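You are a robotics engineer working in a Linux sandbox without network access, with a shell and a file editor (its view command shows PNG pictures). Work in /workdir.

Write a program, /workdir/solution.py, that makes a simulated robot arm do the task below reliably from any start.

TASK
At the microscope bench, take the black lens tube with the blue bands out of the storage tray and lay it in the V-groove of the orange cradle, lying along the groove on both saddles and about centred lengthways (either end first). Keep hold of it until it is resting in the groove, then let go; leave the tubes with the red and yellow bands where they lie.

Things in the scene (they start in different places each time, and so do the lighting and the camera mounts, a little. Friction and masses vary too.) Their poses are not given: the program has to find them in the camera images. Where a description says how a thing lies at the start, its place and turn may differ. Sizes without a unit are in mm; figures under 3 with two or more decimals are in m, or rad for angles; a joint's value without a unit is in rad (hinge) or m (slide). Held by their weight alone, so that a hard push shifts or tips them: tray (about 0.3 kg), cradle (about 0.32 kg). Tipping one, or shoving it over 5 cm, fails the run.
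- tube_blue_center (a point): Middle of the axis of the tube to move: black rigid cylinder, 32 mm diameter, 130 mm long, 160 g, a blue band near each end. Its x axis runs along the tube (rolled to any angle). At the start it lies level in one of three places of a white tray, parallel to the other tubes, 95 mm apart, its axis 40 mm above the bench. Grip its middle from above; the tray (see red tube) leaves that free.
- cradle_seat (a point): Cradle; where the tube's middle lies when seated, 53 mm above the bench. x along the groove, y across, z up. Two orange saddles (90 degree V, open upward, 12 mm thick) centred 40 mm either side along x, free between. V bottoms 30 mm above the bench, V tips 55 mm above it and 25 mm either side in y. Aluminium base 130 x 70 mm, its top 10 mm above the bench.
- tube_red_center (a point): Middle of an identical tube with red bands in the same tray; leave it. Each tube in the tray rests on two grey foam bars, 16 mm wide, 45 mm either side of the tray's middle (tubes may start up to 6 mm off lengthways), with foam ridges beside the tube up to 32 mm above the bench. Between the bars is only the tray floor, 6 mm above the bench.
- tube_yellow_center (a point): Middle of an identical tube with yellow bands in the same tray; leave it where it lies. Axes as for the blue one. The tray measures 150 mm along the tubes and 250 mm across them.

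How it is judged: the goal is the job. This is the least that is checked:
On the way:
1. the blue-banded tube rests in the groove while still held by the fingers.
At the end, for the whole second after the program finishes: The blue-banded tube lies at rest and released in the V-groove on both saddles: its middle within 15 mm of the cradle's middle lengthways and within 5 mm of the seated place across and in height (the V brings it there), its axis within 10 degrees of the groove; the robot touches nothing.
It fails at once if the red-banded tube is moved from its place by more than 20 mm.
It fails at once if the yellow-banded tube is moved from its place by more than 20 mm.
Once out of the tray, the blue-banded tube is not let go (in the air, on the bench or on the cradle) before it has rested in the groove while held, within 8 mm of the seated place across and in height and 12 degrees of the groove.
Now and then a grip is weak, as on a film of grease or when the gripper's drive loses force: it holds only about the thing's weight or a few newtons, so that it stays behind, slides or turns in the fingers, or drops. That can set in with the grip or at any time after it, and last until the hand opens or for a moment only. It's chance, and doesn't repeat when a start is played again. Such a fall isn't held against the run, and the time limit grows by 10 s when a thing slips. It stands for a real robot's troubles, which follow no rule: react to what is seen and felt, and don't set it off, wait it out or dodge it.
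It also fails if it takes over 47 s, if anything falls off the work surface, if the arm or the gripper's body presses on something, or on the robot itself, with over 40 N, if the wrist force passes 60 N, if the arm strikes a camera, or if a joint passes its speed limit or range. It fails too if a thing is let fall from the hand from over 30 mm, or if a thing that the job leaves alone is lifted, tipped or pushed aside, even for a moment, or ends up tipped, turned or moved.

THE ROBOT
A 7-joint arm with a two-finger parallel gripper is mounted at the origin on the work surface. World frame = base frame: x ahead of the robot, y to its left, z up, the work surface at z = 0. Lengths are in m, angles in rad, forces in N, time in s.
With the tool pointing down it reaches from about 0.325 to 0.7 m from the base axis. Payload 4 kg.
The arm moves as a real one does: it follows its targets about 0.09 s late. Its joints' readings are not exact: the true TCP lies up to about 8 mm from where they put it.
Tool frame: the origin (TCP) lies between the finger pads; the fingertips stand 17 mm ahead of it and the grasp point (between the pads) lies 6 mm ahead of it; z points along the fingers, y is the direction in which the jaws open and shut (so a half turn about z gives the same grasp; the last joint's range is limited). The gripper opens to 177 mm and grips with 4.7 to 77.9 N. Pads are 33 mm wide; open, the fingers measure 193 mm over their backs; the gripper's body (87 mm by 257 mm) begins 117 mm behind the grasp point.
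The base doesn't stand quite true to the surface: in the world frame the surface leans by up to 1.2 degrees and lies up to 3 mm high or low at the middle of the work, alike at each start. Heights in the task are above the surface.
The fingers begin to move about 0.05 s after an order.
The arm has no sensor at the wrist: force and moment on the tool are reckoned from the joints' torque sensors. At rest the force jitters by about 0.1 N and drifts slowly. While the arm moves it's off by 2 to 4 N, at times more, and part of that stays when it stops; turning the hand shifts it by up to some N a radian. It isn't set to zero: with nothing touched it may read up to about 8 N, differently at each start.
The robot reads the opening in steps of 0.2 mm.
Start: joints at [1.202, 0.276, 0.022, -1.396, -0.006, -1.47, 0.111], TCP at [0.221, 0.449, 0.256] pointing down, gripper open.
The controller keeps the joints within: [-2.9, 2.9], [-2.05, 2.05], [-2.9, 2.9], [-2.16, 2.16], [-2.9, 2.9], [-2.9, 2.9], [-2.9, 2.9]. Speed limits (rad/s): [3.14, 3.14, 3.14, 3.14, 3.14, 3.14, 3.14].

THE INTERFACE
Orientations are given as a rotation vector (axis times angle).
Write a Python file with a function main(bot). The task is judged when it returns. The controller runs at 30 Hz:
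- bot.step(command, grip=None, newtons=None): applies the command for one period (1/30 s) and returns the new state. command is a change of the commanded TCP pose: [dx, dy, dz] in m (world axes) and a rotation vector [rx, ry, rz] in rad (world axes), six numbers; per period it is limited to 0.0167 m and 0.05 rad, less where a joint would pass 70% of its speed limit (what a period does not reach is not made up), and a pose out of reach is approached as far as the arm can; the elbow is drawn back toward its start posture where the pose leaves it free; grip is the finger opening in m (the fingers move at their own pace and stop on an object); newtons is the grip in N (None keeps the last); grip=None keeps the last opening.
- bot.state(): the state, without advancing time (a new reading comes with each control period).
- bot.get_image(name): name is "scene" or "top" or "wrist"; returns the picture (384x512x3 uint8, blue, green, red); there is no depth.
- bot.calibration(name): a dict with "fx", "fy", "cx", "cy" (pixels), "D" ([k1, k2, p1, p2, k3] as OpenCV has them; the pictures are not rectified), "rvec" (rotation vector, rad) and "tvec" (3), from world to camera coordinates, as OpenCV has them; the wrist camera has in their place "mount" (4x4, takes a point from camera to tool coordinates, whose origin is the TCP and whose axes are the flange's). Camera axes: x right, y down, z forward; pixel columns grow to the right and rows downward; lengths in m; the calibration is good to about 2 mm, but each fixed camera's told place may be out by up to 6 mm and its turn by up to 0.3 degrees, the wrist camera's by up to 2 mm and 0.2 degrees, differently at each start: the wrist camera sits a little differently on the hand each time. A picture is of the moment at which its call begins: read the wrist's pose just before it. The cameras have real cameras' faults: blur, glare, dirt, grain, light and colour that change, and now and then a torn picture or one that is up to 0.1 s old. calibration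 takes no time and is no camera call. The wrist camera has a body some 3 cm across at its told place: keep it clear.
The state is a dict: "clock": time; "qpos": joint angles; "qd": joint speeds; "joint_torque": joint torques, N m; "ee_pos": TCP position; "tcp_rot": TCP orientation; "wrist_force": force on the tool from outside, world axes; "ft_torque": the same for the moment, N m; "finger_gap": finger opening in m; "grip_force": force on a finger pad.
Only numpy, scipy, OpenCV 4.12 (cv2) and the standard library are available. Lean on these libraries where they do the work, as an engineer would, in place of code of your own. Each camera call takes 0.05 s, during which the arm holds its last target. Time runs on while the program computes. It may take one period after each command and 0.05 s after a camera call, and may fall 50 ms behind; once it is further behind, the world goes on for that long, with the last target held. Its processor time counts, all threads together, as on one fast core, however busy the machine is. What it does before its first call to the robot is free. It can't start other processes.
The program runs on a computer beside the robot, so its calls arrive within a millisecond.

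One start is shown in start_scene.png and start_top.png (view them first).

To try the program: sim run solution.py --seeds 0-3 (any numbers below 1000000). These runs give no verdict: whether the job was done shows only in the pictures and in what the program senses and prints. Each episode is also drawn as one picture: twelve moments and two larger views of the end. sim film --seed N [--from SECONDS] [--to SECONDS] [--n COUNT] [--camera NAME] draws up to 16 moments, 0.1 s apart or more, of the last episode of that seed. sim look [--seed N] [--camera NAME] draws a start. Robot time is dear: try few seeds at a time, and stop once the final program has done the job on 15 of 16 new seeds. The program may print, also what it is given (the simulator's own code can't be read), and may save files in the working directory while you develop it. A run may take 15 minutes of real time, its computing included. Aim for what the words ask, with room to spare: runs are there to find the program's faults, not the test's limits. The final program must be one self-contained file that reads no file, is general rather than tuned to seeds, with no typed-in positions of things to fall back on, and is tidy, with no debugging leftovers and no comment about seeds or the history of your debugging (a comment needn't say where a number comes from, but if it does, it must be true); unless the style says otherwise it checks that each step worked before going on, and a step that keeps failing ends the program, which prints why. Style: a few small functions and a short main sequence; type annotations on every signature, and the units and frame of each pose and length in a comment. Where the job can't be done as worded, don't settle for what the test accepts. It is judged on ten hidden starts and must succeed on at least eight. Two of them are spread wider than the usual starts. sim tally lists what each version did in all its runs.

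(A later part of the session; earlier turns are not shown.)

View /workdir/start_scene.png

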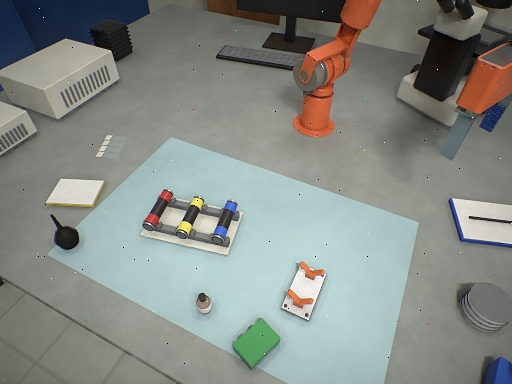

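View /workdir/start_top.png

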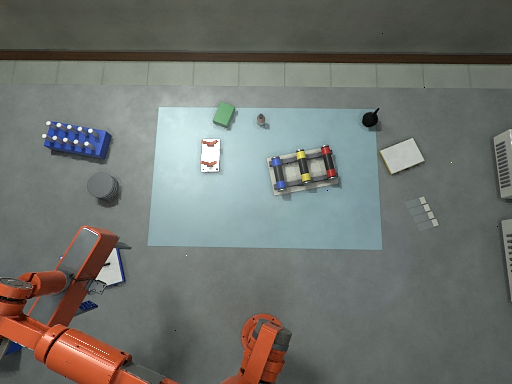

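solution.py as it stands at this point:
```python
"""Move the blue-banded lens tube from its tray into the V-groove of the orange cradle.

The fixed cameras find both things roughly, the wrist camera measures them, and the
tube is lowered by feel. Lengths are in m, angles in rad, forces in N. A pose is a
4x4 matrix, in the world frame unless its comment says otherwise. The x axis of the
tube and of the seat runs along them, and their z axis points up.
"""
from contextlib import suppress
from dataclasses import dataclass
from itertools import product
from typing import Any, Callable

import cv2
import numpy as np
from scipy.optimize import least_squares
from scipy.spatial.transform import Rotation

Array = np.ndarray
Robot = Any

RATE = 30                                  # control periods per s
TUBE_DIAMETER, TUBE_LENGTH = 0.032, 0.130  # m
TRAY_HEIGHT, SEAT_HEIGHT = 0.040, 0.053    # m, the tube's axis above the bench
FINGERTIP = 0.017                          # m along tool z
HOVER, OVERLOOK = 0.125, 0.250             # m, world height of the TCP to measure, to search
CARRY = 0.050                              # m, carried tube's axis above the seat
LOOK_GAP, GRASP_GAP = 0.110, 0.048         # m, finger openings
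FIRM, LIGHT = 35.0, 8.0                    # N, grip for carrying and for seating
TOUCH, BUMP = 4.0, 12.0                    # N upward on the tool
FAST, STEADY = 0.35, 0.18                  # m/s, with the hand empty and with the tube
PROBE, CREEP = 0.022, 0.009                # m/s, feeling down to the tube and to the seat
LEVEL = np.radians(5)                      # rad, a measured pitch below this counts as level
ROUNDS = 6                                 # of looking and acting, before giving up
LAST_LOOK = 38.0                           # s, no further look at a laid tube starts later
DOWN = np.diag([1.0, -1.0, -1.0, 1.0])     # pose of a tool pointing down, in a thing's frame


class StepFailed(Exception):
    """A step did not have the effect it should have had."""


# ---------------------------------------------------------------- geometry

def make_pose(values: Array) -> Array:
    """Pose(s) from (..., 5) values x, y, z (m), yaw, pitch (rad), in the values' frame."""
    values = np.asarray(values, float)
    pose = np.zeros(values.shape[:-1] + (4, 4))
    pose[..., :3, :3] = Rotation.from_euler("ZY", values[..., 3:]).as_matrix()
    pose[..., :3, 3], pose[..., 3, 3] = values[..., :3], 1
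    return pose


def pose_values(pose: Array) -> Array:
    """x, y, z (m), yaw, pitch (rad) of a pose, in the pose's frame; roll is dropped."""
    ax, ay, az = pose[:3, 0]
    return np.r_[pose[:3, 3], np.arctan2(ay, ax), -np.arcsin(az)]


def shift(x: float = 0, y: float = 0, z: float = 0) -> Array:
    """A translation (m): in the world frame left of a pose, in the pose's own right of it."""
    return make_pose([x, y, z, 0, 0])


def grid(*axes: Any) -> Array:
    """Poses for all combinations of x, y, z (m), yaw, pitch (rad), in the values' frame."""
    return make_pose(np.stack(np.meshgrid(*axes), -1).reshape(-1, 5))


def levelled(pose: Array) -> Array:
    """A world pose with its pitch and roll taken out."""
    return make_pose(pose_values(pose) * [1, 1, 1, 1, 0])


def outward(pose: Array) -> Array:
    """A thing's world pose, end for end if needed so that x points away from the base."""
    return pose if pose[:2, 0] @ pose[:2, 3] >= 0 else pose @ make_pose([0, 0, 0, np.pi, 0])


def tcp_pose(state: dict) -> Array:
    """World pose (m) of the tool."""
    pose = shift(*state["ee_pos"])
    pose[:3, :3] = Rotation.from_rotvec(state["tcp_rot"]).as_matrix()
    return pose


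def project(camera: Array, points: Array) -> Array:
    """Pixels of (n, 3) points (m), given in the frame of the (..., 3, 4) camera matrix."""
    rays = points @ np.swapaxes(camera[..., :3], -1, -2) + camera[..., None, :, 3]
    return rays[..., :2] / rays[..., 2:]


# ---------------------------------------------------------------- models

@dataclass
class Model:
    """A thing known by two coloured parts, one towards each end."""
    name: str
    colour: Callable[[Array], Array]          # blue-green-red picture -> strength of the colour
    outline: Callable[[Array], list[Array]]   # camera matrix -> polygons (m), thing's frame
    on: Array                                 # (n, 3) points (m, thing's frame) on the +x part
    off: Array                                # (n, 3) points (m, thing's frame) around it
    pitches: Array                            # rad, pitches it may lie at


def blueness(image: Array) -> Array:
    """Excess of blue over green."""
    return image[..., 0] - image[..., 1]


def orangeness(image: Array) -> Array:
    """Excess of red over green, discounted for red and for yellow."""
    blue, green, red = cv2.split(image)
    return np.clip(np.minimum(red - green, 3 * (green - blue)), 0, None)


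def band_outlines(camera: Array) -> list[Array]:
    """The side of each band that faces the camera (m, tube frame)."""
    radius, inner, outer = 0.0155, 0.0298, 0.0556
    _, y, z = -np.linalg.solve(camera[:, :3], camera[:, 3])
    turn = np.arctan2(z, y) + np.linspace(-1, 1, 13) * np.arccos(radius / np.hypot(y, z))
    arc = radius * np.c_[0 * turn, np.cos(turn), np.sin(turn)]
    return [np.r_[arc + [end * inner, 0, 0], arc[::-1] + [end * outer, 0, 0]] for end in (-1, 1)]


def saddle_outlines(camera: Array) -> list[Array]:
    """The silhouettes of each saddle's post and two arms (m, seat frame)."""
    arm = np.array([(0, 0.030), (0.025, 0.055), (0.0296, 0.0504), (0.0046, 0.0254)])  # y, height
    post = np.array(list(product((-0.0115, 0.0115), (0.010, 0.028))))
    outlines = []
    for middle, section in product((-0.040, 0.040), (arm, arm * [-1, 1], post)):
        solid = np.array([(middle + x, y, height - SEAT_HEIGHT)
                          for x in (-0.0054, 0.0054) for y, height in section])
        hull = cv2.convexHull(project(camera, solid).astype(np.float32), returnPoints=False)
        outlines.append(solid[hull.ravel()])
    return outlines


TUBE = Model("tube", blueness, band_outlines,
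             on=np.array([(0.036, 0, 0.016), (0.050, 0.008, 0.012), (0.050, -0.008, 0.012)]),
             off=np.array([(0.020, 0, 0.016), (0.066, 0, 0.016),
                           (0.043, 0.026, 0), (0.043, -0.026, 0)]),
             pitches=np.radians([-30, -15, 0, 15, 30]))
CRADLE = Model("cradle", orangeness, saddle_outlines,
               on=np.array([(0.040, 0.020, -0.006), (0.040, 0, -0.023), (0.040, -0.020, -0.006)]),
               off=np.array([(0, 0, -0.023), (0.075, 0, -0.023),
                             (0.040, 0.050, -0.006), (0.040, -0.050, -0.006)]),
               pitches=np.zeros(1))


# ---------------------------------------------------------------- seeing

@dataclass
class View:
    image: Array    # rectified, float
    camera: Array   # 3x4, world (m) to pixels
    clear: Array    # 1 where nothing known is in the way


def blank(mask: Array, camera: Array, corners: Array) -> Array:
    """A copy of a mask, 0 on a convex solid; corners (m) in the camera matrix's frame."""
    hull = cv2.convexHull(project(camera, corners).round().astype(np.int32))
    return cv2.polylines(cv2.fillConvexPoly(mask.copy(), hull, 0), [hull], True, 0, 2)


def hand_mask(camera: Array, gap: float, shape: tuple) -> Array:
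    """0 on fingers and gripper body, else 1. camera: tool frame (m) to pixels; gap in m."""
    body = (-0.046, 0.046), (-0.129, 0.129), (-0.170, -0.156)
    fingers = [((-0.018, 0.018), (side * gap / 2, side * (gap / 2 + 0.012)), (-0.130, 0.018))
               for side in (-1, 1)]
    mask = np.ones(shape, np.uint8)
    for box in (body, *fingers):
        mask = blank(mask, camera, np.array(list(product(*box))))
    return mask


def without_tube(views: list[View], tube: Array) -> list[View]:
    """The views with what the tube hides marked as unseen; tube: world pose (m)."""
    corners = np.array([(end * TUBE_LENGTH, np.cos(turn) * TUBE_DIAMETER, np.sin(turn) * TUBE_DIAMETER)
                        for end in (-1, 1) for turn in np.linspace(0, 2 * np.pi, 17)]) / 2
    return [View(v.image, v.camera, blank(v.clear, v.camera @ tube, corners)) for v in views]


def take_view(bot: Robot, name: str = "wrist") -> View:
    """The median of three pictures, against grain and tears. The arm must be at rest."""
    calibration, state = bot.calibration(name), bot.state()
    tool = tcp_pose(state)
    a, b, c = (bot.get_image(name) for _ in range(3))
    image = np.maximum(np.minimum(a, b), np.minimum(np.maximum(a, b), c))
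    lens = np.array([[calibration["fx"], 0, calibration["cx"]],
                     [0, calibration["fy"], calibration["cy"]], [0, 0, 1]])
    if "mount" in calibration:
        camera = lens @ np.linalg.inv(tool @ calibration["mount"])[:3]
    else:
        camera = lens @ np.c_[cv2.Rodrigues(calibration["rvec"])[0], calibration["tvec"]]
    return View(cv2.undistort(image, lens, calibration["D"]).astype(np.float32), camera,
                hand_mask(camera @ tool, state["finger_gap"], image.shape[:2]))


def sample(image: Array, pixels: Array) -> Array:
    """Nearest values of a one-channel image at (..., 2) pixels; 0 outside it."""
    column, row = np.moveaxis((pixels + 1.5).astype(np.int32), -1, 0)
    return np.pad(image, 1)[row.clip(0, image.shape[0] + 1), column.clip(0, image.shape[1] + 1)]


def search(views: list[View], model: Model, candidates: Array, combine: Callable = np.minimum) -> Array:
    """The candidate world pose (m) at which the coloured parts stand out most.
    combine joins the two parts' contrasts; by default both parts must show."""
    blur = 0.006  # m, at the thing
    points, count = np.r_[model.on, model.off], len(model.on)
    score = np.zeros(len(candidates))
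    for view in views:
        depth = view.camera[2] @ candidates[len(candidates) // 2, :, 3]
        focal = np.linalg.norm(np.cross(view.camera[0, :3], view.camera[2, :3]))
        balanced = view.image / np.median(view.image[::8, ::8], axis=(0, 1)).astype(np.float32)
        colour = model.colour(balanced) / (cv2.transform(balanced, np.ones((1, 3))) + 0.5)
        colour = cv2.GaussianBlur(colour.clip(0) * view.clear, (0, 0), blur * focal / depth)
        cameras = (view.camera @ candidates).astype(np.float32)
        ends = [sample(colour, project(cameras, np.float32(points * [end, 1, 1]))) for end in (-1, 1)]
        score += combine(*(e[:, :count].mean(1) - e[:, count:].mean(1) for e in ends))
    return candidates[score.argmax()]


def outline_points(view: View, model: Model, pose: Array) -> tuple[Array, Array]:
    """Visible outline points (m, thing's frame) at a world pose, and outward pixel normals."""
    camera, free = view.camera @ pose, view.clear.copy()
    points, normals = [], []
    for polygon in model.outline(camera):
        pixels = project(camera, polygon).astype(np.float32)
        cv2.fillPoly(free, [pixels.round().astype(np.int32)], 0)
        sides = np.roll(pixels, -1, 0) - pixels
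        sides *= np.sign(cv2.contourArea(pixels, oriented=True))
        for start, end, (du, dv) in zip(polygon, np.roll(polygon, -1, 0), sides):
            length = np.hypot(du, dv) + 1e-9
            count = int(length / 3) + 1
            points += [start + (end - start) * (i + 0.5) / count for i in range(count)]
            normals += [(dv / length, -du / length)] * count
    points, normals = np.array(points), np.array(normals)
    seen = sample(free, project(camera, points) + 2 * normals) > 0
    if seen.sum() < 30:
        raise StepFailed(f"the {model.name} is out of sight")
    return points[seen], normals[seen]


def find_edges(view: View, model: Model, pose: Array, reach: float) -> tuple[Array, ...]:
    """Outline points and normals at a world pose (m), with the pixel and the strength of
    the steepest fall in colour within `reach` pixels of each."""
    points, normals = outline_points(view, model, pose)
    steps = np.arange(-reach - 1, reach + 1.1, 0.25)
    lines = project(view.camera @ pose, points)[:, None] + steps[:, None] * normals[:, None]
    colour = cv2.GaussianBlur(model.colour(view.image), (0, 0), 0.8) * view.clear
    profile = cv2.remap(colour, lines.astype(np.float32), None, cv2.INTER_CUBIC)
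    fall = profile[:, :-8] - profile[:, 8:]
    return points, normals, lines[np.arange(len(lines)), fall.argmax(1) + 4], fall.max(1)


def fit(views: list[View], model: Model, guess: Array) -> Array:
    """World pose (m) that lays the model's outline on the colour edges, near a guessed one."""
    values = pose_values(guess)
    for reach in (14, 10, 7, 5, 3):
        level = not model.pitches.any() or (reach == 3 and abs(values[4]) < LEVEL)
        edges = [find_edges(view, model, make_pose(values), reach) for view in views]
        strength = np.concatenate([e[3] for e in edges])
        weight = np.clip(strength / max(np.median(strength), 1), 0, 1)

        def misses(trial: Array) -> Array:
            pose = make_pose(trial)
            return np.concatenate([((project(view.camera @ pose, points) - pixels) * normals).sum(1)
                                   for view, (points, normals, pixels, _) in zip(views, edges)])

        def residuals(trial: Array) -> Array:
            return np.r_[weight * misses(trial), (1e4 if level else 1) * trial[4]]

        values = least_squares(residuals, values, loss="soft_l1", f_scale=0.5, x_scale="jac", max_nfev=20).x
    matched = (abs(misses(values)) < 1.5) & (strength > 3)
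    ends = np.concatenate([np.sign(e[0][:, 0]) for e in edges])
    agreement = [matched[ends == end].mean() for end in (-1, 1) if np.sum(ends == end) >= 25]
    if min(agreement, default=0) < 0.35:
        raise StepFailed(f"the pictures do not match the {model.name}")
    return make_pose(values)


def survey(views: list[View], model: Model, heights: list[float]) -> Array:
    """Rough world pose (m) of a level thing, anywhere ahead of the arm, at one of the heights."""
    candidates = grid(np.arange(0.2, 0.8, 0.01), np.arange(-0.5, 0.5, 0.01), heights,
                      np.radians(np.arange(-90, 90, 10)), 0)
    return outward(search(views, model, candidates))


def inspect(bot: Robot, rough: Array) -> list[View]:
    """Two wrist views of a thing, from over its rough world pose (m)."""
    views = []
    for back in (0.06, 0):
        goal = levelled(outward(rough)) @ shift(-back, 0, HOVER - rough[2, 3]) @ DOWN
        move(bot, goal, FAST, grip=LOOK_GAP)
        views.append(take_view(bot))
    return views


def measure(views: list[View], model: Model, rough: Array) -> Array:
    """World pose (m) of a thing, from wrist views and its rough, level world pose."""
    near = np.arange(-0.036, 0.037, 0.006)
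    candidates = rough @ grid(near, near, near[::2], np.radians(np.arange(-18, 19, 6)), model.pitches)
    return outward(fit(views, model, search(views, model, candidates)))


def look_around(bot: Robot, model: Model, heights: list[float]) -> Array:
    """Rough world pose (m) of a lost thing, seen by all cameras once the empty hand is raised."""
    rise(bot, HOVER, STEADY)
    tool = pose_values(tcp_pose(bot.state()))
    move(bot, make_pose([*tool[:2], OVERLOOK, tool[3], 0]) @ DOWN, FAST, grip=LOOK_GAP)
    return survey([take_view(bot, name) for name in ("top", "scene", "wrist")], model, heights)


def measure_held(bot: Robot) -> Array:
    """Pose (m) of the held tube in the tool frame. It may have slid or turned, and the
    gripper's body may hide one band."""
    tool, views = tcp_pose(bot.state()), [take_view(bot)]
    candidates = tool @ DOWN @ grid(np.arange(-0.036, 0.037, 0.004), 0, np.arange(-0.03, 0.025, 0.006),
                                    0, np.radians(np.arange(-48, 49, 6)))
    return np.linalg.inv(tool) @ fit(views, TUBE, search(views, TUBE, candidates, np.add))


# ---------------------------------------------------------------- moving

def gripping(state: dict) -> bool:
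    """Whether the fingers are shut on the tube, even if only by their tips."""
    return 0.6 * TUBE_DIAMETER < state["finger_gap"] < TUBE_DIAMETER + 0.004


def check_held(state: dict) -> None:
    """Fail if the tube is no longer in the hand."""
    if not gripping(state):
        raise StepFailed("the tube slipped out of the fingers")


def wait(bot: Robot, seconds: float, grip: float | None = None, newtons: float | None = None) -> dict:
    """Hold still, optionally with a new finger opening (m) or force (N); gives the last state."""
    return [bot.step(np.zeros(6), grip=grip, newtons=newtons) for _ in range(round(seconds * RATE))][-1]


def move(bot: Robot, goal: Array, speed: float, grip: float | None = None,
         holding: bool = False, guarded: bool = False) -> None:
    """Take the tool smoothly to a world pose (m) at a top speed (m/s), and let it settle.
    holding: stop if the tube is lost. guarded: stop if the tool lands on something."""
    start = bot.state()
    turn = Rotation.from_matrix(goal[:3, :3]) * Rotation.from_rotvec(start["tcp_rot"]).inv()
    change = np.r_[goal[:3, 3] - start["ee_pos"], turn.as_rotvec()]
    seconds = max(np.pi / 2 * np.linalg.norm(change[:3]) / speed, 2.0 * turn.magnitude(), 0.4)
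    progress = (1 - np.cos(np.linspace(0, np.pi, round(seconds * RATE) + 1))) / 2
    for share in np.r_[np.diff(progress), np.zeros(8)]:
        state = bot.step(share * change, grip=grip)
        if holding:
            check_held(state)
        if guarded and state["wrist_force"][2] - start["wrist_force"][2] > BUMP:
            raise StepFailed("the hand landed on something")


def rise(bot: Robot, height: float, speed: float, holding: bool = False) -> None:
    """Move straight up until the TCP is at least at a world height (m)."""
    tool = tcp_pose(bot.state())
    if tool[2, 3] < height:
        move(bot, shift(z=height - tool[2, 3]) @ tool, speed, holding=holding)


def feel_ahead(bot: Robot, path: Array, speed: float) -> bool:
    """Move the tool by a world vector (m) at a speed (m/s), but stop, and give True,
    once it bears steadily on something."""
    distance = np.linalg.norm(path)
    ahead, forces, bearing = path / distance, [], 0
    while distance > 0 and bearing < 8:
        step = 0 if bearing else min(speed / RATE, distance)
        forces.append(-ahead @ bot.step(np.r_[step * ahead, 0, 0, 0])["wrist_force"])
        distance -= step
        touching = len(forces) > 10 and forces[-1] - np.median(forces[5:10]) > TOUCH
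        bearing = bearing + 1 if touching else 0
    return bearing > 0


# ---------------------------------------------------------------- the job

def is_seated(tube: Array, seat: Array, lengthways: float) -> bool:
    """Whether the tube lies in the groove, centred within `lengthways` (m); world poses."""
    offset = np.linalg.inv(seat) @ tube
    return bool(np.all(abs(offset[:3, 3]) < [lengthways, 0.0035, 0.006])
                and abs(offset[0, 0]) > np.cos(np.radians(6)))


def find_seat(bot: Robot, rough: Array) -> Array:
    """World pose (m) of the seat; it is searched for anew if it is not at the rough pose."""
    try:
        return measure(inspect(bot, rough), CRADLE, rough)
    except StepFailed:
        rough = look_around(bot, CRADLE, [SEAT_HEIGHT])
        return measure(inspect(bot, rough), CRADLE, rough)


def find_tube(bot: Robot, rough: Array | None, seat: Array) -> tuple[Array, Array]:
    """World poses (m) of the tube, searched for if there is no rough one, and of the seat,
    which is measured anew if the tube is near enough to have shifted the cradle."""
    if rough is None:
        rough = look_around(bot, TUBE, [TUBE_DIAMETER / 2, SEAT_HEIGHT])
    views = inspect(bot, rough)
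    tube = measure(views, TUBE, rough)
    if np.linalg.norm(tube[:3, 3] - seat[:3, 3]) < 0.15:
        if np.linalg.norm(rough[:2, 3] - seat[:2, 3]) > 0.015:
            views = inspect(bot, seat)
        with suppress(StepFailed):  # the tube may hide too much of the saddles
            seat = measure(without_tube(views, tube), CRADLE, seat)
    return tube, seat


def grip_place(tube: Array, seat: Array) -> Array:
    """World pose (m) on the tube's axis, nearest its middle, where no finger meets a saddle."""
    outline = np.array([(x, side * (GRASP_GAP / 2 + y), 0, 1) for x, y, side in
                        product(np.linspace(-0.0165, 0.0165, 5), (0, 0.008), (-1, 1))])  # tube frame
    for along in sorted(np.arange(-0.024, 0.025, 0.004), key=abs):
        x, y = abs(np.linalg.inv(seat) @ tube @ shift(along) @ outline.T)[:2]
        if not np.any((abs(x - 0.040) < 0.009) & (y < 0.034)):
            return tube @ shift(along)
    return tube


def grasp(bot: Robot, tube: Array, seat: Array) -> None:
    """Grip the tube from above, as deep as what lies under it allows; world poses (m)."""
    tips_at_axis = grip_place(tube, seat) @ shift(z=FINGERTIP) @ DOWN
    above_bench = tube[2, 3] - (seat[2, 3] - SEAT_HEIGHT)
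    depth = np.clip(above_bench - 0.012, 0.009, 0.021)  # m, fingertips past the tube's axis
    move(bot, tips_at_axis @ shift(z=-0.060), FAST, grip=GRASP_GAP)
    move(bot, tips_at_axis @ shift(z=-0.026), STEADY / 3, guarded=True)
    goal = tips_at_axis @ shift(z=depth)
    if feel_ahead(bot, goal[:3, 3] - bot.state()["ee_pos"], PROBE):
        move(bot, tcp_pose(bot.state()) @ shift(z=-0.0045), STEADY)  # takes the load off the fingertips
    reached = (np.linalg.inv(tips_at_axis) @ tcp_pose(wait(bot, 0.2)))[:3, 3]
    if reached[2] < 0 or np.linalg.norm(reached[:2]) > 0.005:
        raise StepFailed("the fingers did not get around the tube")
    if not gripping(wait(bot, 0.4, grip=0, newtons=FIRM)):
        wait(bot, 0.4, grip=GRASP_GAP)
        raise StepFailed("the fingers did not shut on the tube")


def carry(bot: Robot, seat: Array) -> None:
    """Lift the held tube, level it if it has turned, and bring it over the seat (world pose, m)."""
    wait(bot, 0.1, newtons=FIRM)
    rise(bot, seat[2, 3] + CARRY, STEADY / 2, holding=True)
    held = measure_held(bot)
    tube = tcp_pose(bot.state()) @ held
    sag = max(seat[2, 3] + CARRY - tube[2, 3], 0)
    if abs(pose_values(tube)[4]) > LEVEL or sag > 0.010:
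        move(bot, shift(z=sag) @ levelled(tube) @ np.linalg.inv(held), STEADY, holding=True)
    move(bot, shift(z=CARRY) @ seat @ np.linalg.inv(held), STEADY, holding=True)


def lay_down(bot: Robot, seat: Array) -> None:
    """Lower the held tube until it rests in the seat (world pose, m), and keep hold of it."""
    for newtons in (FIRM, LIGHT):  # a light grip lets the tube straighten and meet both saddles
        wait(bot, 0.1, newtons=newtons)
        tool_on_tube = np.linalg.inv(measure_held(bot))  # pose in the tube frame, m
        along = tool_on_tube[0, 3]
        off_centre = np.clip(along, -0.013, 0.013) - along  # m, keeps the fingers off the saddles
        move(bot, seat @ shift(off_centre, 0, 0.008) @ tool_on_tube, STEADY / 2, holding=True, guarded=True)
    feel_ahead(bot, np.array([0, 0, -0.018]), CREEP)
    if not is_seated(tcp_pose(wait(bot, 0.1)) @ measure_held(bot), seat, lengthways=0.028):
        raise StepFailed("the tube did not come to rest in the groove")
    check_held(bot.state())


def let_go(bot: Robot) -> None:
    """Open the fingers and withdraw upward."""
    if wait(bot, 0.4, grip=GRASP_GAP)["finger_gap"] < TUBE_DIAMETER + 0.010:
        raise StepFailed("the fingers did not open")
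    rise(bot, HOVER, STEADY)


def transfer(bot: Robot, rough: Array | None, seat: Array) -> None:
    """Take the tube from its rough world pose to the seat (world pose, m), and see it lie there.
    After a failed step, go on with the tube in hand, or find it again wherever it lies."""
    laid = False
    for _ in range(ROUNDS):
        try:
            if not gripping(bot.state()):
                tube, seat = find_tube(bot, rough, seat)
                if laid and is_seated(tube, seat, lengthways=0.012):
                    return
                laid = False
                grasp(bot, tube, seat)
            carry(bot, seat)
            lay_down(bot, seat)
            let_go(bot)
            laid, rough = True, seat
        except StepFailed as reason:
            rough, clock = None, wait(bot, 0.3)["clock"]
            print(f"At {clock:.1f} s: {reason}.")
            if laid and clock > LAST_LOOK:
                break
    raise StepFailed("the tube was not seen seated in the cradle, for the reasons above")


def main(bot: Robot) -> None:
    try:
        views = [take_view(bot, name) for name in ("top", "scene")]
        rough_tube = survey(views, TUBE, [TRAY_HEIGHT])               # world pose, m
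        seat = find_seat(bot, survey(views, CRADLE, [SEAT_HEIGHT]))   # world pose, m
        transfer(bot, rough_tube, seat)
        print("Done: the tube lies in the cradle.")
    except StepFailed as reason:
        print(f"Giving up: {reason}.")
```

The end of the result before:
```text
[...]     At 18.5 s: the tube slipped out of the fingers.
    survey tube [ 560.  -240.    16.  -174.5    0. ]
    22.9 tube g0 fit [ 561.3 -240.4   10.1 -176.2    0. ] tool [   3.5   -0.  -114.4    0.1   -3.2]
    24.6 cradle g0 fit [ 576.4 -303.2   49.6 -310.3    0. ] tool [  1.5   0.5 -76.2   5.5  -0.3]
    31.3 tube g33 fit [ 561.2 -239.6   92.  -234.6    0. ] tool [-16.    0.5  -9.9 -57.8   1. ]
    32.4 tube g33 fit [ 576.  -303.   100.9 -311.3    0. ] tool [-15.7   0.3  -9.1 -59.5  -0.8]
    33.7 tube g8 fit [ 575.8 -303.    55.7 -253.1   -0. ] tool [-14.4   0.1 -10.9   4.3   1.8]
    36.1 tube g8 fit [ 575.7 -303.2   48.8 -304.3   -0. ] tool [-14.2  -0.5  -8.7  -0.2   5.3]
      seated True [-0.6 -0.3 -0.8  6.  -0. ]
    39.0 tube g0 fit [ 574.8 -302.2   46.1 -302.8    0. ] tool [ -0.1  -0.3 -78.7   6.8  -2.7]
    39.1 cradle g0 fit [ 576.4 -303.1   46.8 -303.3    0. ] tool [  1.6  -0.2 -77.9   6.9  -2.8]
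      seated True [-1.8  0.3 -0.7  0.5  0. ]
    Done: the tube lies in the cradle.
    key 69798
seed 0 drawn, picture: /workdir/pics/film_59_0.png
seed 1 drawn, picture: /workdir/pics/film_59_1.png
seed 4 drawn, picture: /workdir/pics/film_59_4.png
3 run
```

```bash
cd /workdir; python3 - <<'E'
s=open('solution.py').read()
def rep(a,b):
    global s
    assert a in s,a
    s=s.replace(a,b)
rep("inspect(bot","close_views(bot")
rep('''"""A translation (m): in the world frame left of a pose, in the pose's own right of it."""''','''"""A translation (m): shift @ pose moves along world axes, pose @ shift along the pose's own."""''')
rep("# of looking and acting, before giving up","# rounds of looking and acting before giving up")
rep("# s, no further look at a laid tube starts later","# s, latest time to look again for a laid tube")
rep("# N upward on the tool","# N against the tool: a touch when slow, a collision")
rep("radius, inner, outer = 0.0155, 0.0298, 0.0556","radius, inner, outer = 0.0155, 0.0298, 0.0556  # m, of the blue as the wrist camera sees it")
rep("    body = (-0.046, 0.046), (-0.129, 0.129), (-0.170, -0.156)","    body = (-0.046, 0.046), (-0.129, 0.129), (-0.170, -0.156)  # x, y, z spans (m), tool frame")
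rep("    near = np.arange(-0.036, 0.037, 0.006)","    near = np.arange(-0.036, 0.037, 0.006)  # m, thing's frame")
rep("    for back in (0.06, 0):","    for back in (0.06, 0):  # m along the thing, towards the base")
rep("    sag = max(seat[2, 3] + CARRY - tube[2, 3], 0)","    sag = max(seat[2, 3] + CARRY - tube[2, 3], 0)  # m below carrying height")
rep("    held = measure_held(bot)\n","    held = measure_held(bot)  # pose in the tool frame, m\n")
rep("tcp_pose(wait(bot, 0.2)))[:3, 3]","tcp_pose(wait(bot, 0.2)))[:3, 3]  # m, tool axes")
rep('''                laid = False
                grasp''','''                if laid:
                    print("The tube does not lie centred in the groove; taking it up again.")
                laid = False
                grasp''')
rep("def main(bot: Robot) -> None:\n",'def main(bot: Robot) -> None:\n    """Find both things, move the tube, and print how it ended."""\n')
open('solution.py','w').write(s)
E
sim run solution.py --seeds 200-207
```

```text
seed 200: ran (27.38 s, 0.85 s of it while the program computed)
  peaks (forces smoothed over 0.04 s; joint_speed as a share of its limit): {'wrist_N': 10.61, 'joint_speed': 0.22}
  printed:
    Done: the tube lies in the cradle.
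seed 201: ran (25.17 s, 0.74 s of it while the program computed)
  peaks (forces smoothed over 0.04 s; joint_speed as a share of its limit): {'wrist_N': 8.5, 'joint_speed': 0.24}
  printed:
    Done: the tube lies in the cradle.
seed 202: ran (25.15 s, 0.72 s of it while the program computed)
  peaks (forces smoothed over 0.04 s; joint_speed as a share of its limit): {'wrist_N': 6.24, 'joint_speed': 0.4}
  printed:
    Done: the tube lies in the cradle.
seed 203: ran (23.6 s, 0.77 s of it while the program computed)
  peaks (forces smoothed over 0.04 s; joint_speed as a share of its limit): {'wrist_N': 9.64, 'joint_speed': 0.32}
  printed:
    Done: the tube lies in the cradle.
seed 204: ran (29.2 s, 0.83 s of it while the program computed)
  peaks (forces smoothed over 0.04 s; joint_speed as a share of its limit): {'wrist_N': 10.8, 'joint_speed': 0.39}
  printed:
    Done: the tube lies in the cradle.
seed 205: ran (27.77 s, 0.51 s of it while the program computed)
  peaks (forces smoothed over 0.04 s; joint_speed as a share of its limit): {'wrist_N': 9.73, 'joint_speed': 0.26}
  printed:
    Done: the tube lies in the cradle.
seed 206: ran (25.41 s, 0.64 s of it while the program computed)
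  peaks (forces smoothed over 0.04 s; joint_speed as a share of its limit): {'wrist_N': 6.65, 'joint_speed': 0.41}
  printed:
    Done: the tube lies in the cradle.
seed 207: ran (23.34 s, 0.84 s of it while the program computed)
  peaks (forces smoothed over 0.04 s; joint_speed as a share of its limit): {'wrist_N': 8.82, 'joint_speed': 0.26}
  printed:
    Done: the tube lies in the cradle.
seed 200 drawn, picture: /workdir/pics/film_67_200.png
seed 201 drawn, picture: /workdir/pics/film_67_201.png
seed 202 drawn, picture: /workdir/pics/film_67_202.png
seed 203 drawn, picture: /workdir/pics/film_67_203.png
seed 204 drawn, picture: /workdir/pics/film_67_204.png
seed 205 drawn, picture: /workdir/pics/film_67_205.png
seed 206 drawn, picture: /workdir/pics/film_67_206.png
seed 207 drawn, picture: /workdir/pics/film_67_207.png
8 run
```

```bash
cd /workdir; sim run solution.py --seeds 208-215 | grep -v drawn; python3 - <<'E'
import cv2,glob,numpy as np
ims=[cv2.imread(sorted(glob.glob(f'pics/film_*_{s}.png'))[-1]) for s in range(200,216)]
for j in(0,1):
    t=[np.hstack([i[0:225,0:300],i[450:675,900:1200],cv2.resize(i[770:1045,140:415],(225,225))]) for i in ims[8*j:8*j+8]]
    cv2.imwrite(f'f{j}.png',np.vstack([np.hstack(t[k:k+2]) for k in range(0,8,2)]))
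E
```

View /workdir/f0.png

View /workdir/f1.png

```text
seed 208: ran (28.92 s, 0.72 s of it while the program computed)
  peaks (forces smoothed over 0.04 s; joint_speed as a share of its limit): {'wrist_N': 6.58, 'joint_speed': 0.33}
  printed:
    Done: the tube lies in the cradle.
seed 209: ran (24.59 s, 0.66 s of it while the program computed)
  peaks (forces smoothed over 0.04 s; joint_speed as a share of its limit): {'wrist_N': 7.26, 'joint_speed': 0.21}
  printed:
    Done: the tube lies in the cradle.
seed 210: ran (27.43 s, 0.63 s of it while the program computed)
  peaks (forces smoothed over 0.04 s; joint_speed as a share of its limit): {'wrist_N': 6.35, 'joint_speed': 0.25}
  printed:
    Done: the tube lies in the cradle.
seed 211: ran (24.37 s, 0.68 s of it while the program computed)
  peaks (forces smoothed over 0.04 s; joint_speed as a share of its limit): {'wrist_N': 8.66, 'joint_speed': 0.25}
  printed:
    Done: the tube lies in the cradle.
seed 212: ran (22.48 s, 0.52 s of it while the program computed)
  peaks (forces smoothed over 0.04 s; joint_speed as a share of its limit): {'wrist_N': 8.57, 'joint_speed': 0.23}
  printed:
    Done: the tube lies in the cradle.
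seed 213: ran (25.68 s, 0.68 s of it while the program computed)
  peaks (forces smoothed over 0.04 s; joint_speed as a share of its limit): {'wrist_N': 7.78, 'joint_speed': 0.35}
  printed:
    Done: the tube lies in the cradle.
seed 214: ran (25.05 s, 0.75 s of it while the program computed)
  peaks (forces smoothed over 0.04 s; joint_speed as a share of its limit): {'wrist_N': 13.93, 'joint_speed': 0.23}
  printed:
    Done: the tube lies in the cradle.
seed 215: ran (24.52 s, 0.72 s of it while the program computed)
  peaks (forces smoothed over 0.04 s; joint_speed as a share of its limit): {'wrist_N': 11.65, 'joint_speed': 0.25}
  printed:
    Done: the tube lies in the cradle.
8 run
```

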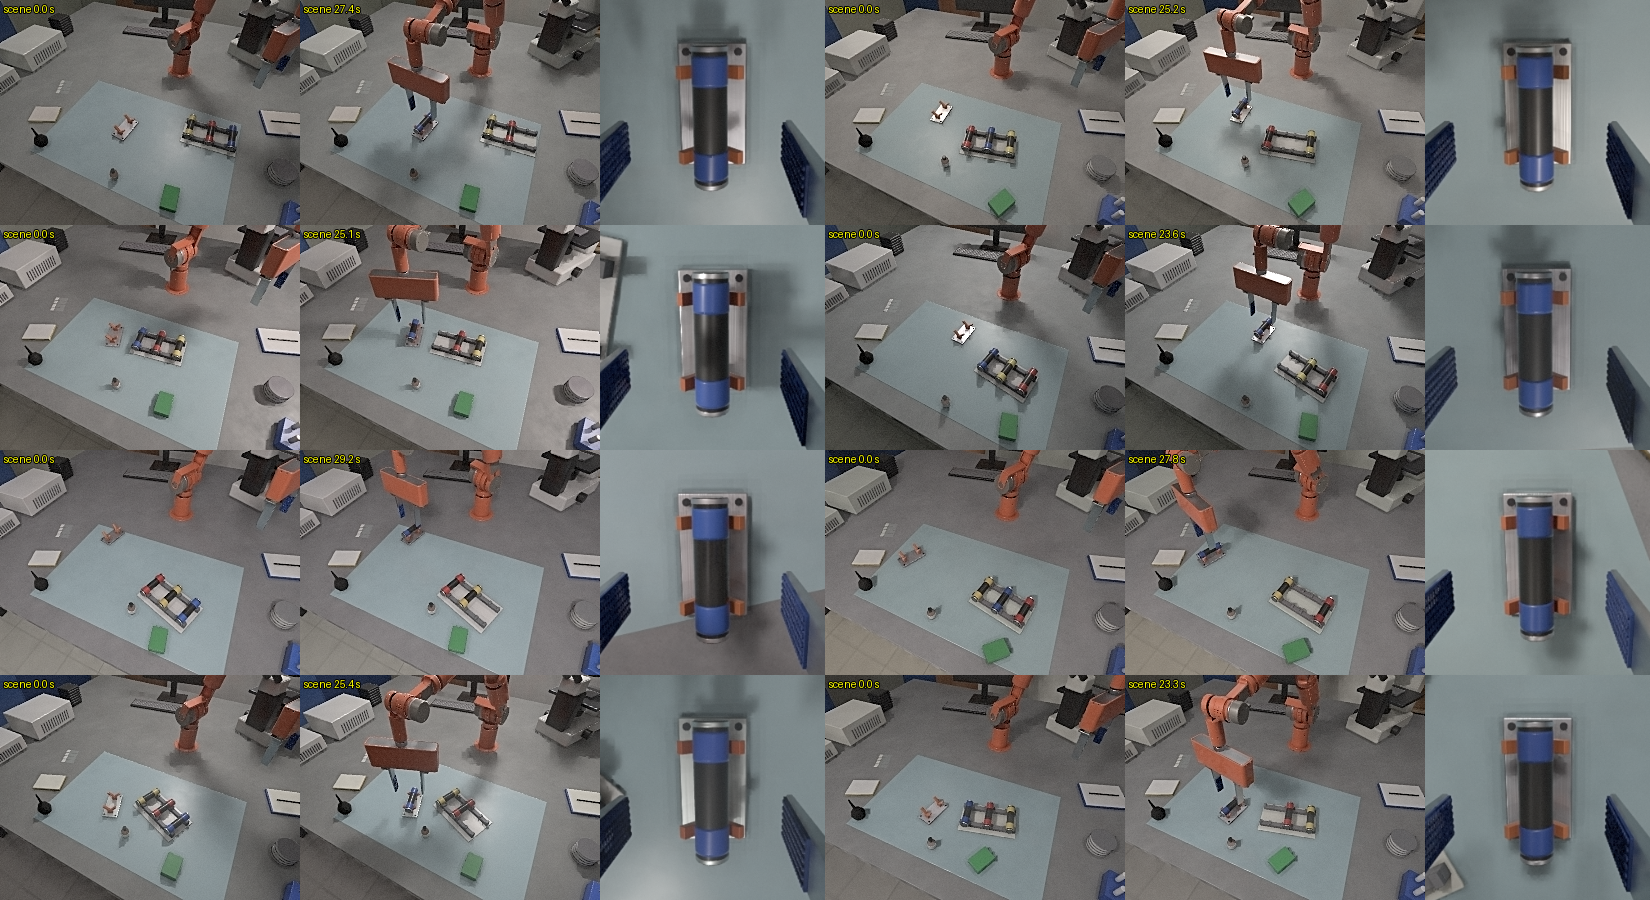

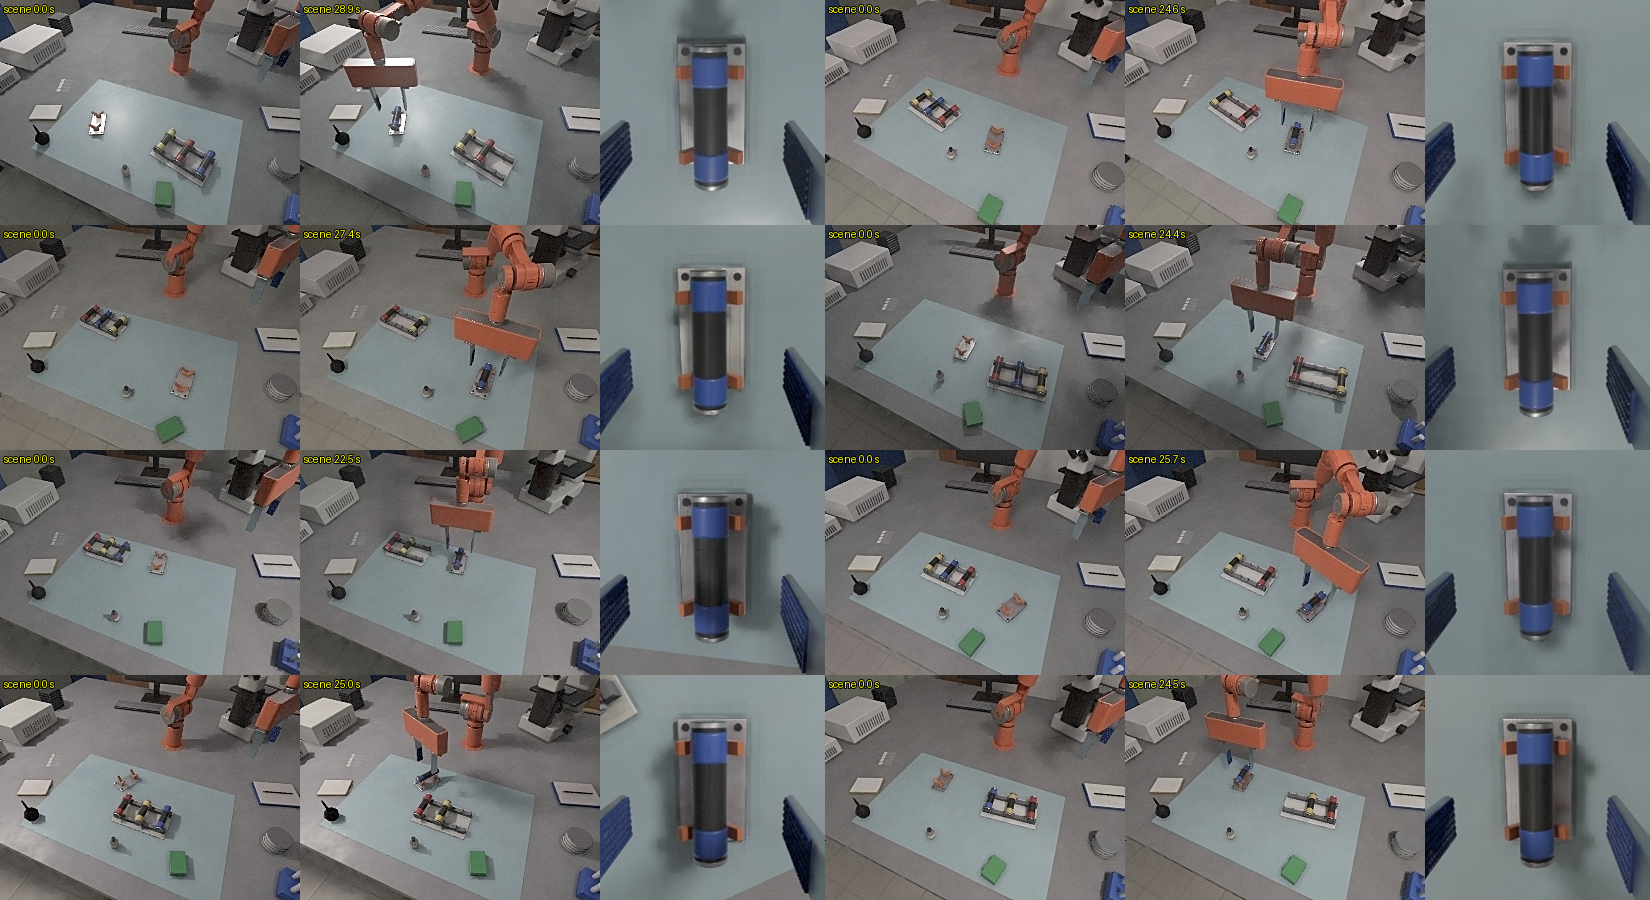

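```bash
cd /workdir; sim film --seed 214 --from 10.5 --to 22.5 --n 16 --camera wrist; cp pics/$(ls -t pics | head -1) m.png; sim tally; python3 - <<'E'
import ast
t=ast.parse(open('solution.py').read())
print([f.name for f in ast.walk(t) if isinstance(f,ast.FunctionDef) and (f.returns is None or any(a.annotation is None for a in f.args.args))])
E
grep -n -i -E "seed|open\(|debug" solution.py; wc -l solution.py
```

View /workdir/m.png

```text
picture: /workdir/pics/part_3_214.png
version 1, probe.py: 2 runs, on seeds 0-1; peak wrist force 1 N, highest fall 0 mm, largest shift of a thing to be left alone 0 mm
version 2, probe.py: 3 runs, on seeds 0-2; peak wrist force 3 N, highest fall 0 mm, largest shift of a thing to be left alone 0 mm
version 3, dev.py: 3 runs, on seeds 0-2; peak wrist force 12 N, highest fall 0 mm, largest shift of a thing to be left alone 2 mm
version 4, dev.py: 6 runs, on seeds 3-8; peak wrist force 11 N, highest fall 0 mm, largest shift of a thing to be left alone 0 mm
version 5, dev.py: 4 runs, on seeds 3-6; peak wrist force 37 N, highest fall 55 mm, largest shift of a thing to be left alone 1 mm
version 6, dev.py: 4 runs, on seeds 4,6-8; peak wrist force 11 N, highest fall 69 mm, largest shift of a thing to be left alone 1 mm
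version 7, probe.py: 30 runs, on seeds 100-129; peak wrist force 1 N, highest fall 0 mm, largest shift of a thing to be left alone 0 mm
version 8, dev.py: 4 runs, on seeds 3-6; peak wrist force 12 N, highest fall 51 mm, largest shift of a thing to be left alone 1 mm
version 9, dev.py: 3 runs, on seeds 0-1,4; peak wrist force 9 N, highest fall 54 mm, largest shift of a thing to be left alone 18 mm
version 10, solution.py as it stands: 16 runs, on seeds 200-215; peak wrist force 14 N, highest fall 0 mm, largest shift of a thing to be left alone 1 mm
[]
509 solution.py
```

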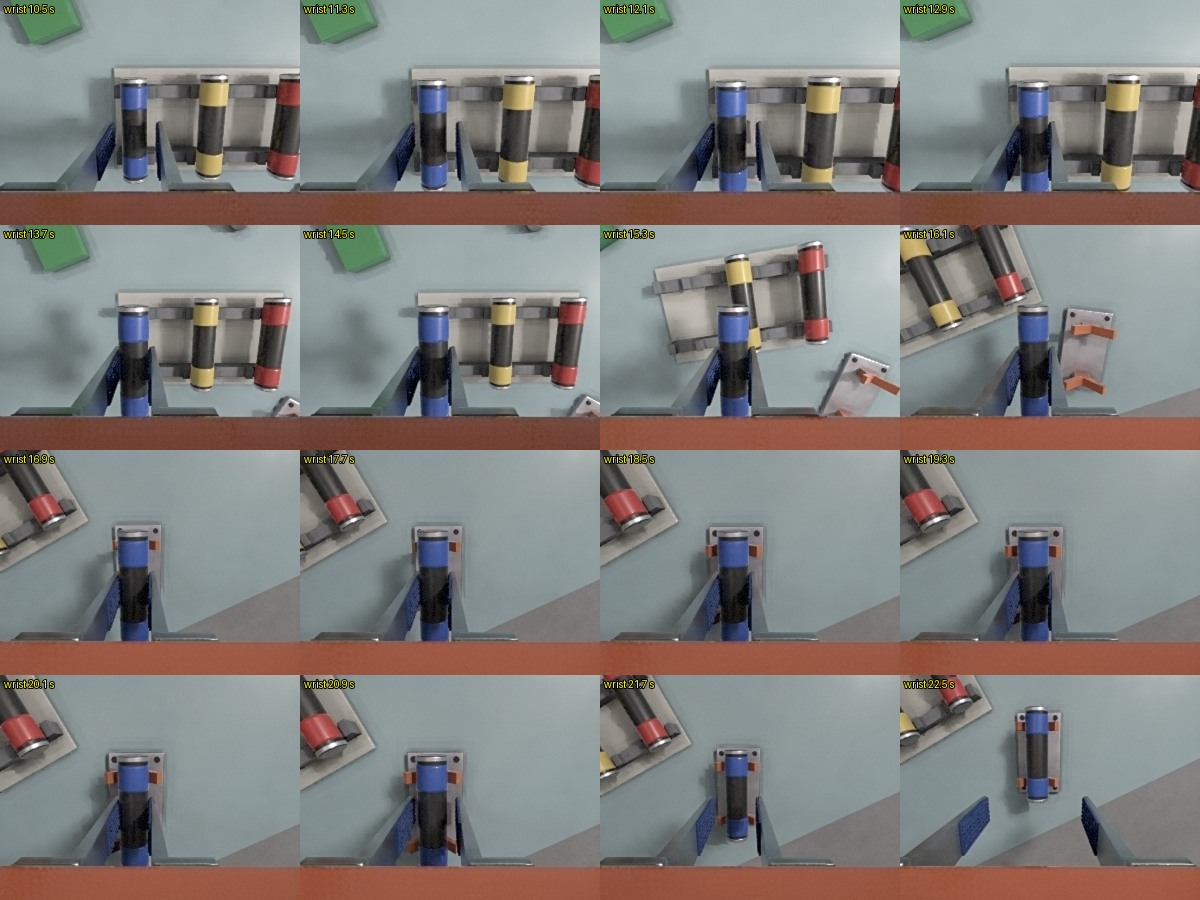

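```bash
cd /workdir; sim film --seed 0 --from 15.1 --to 16.5 --n 12 --camera wrist; cp pics/$(ls -t pics | head -1) m.png
```

View /workdir/m.png

```text
picture: /workdir/pics/part_4_0.png
```

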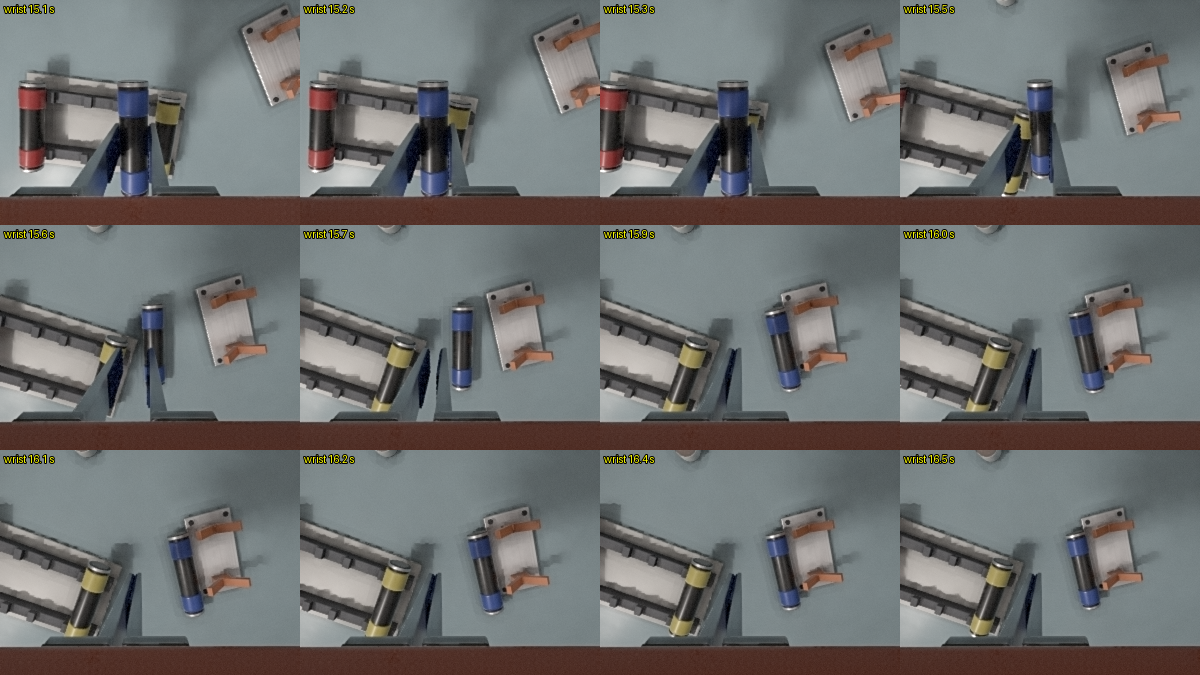

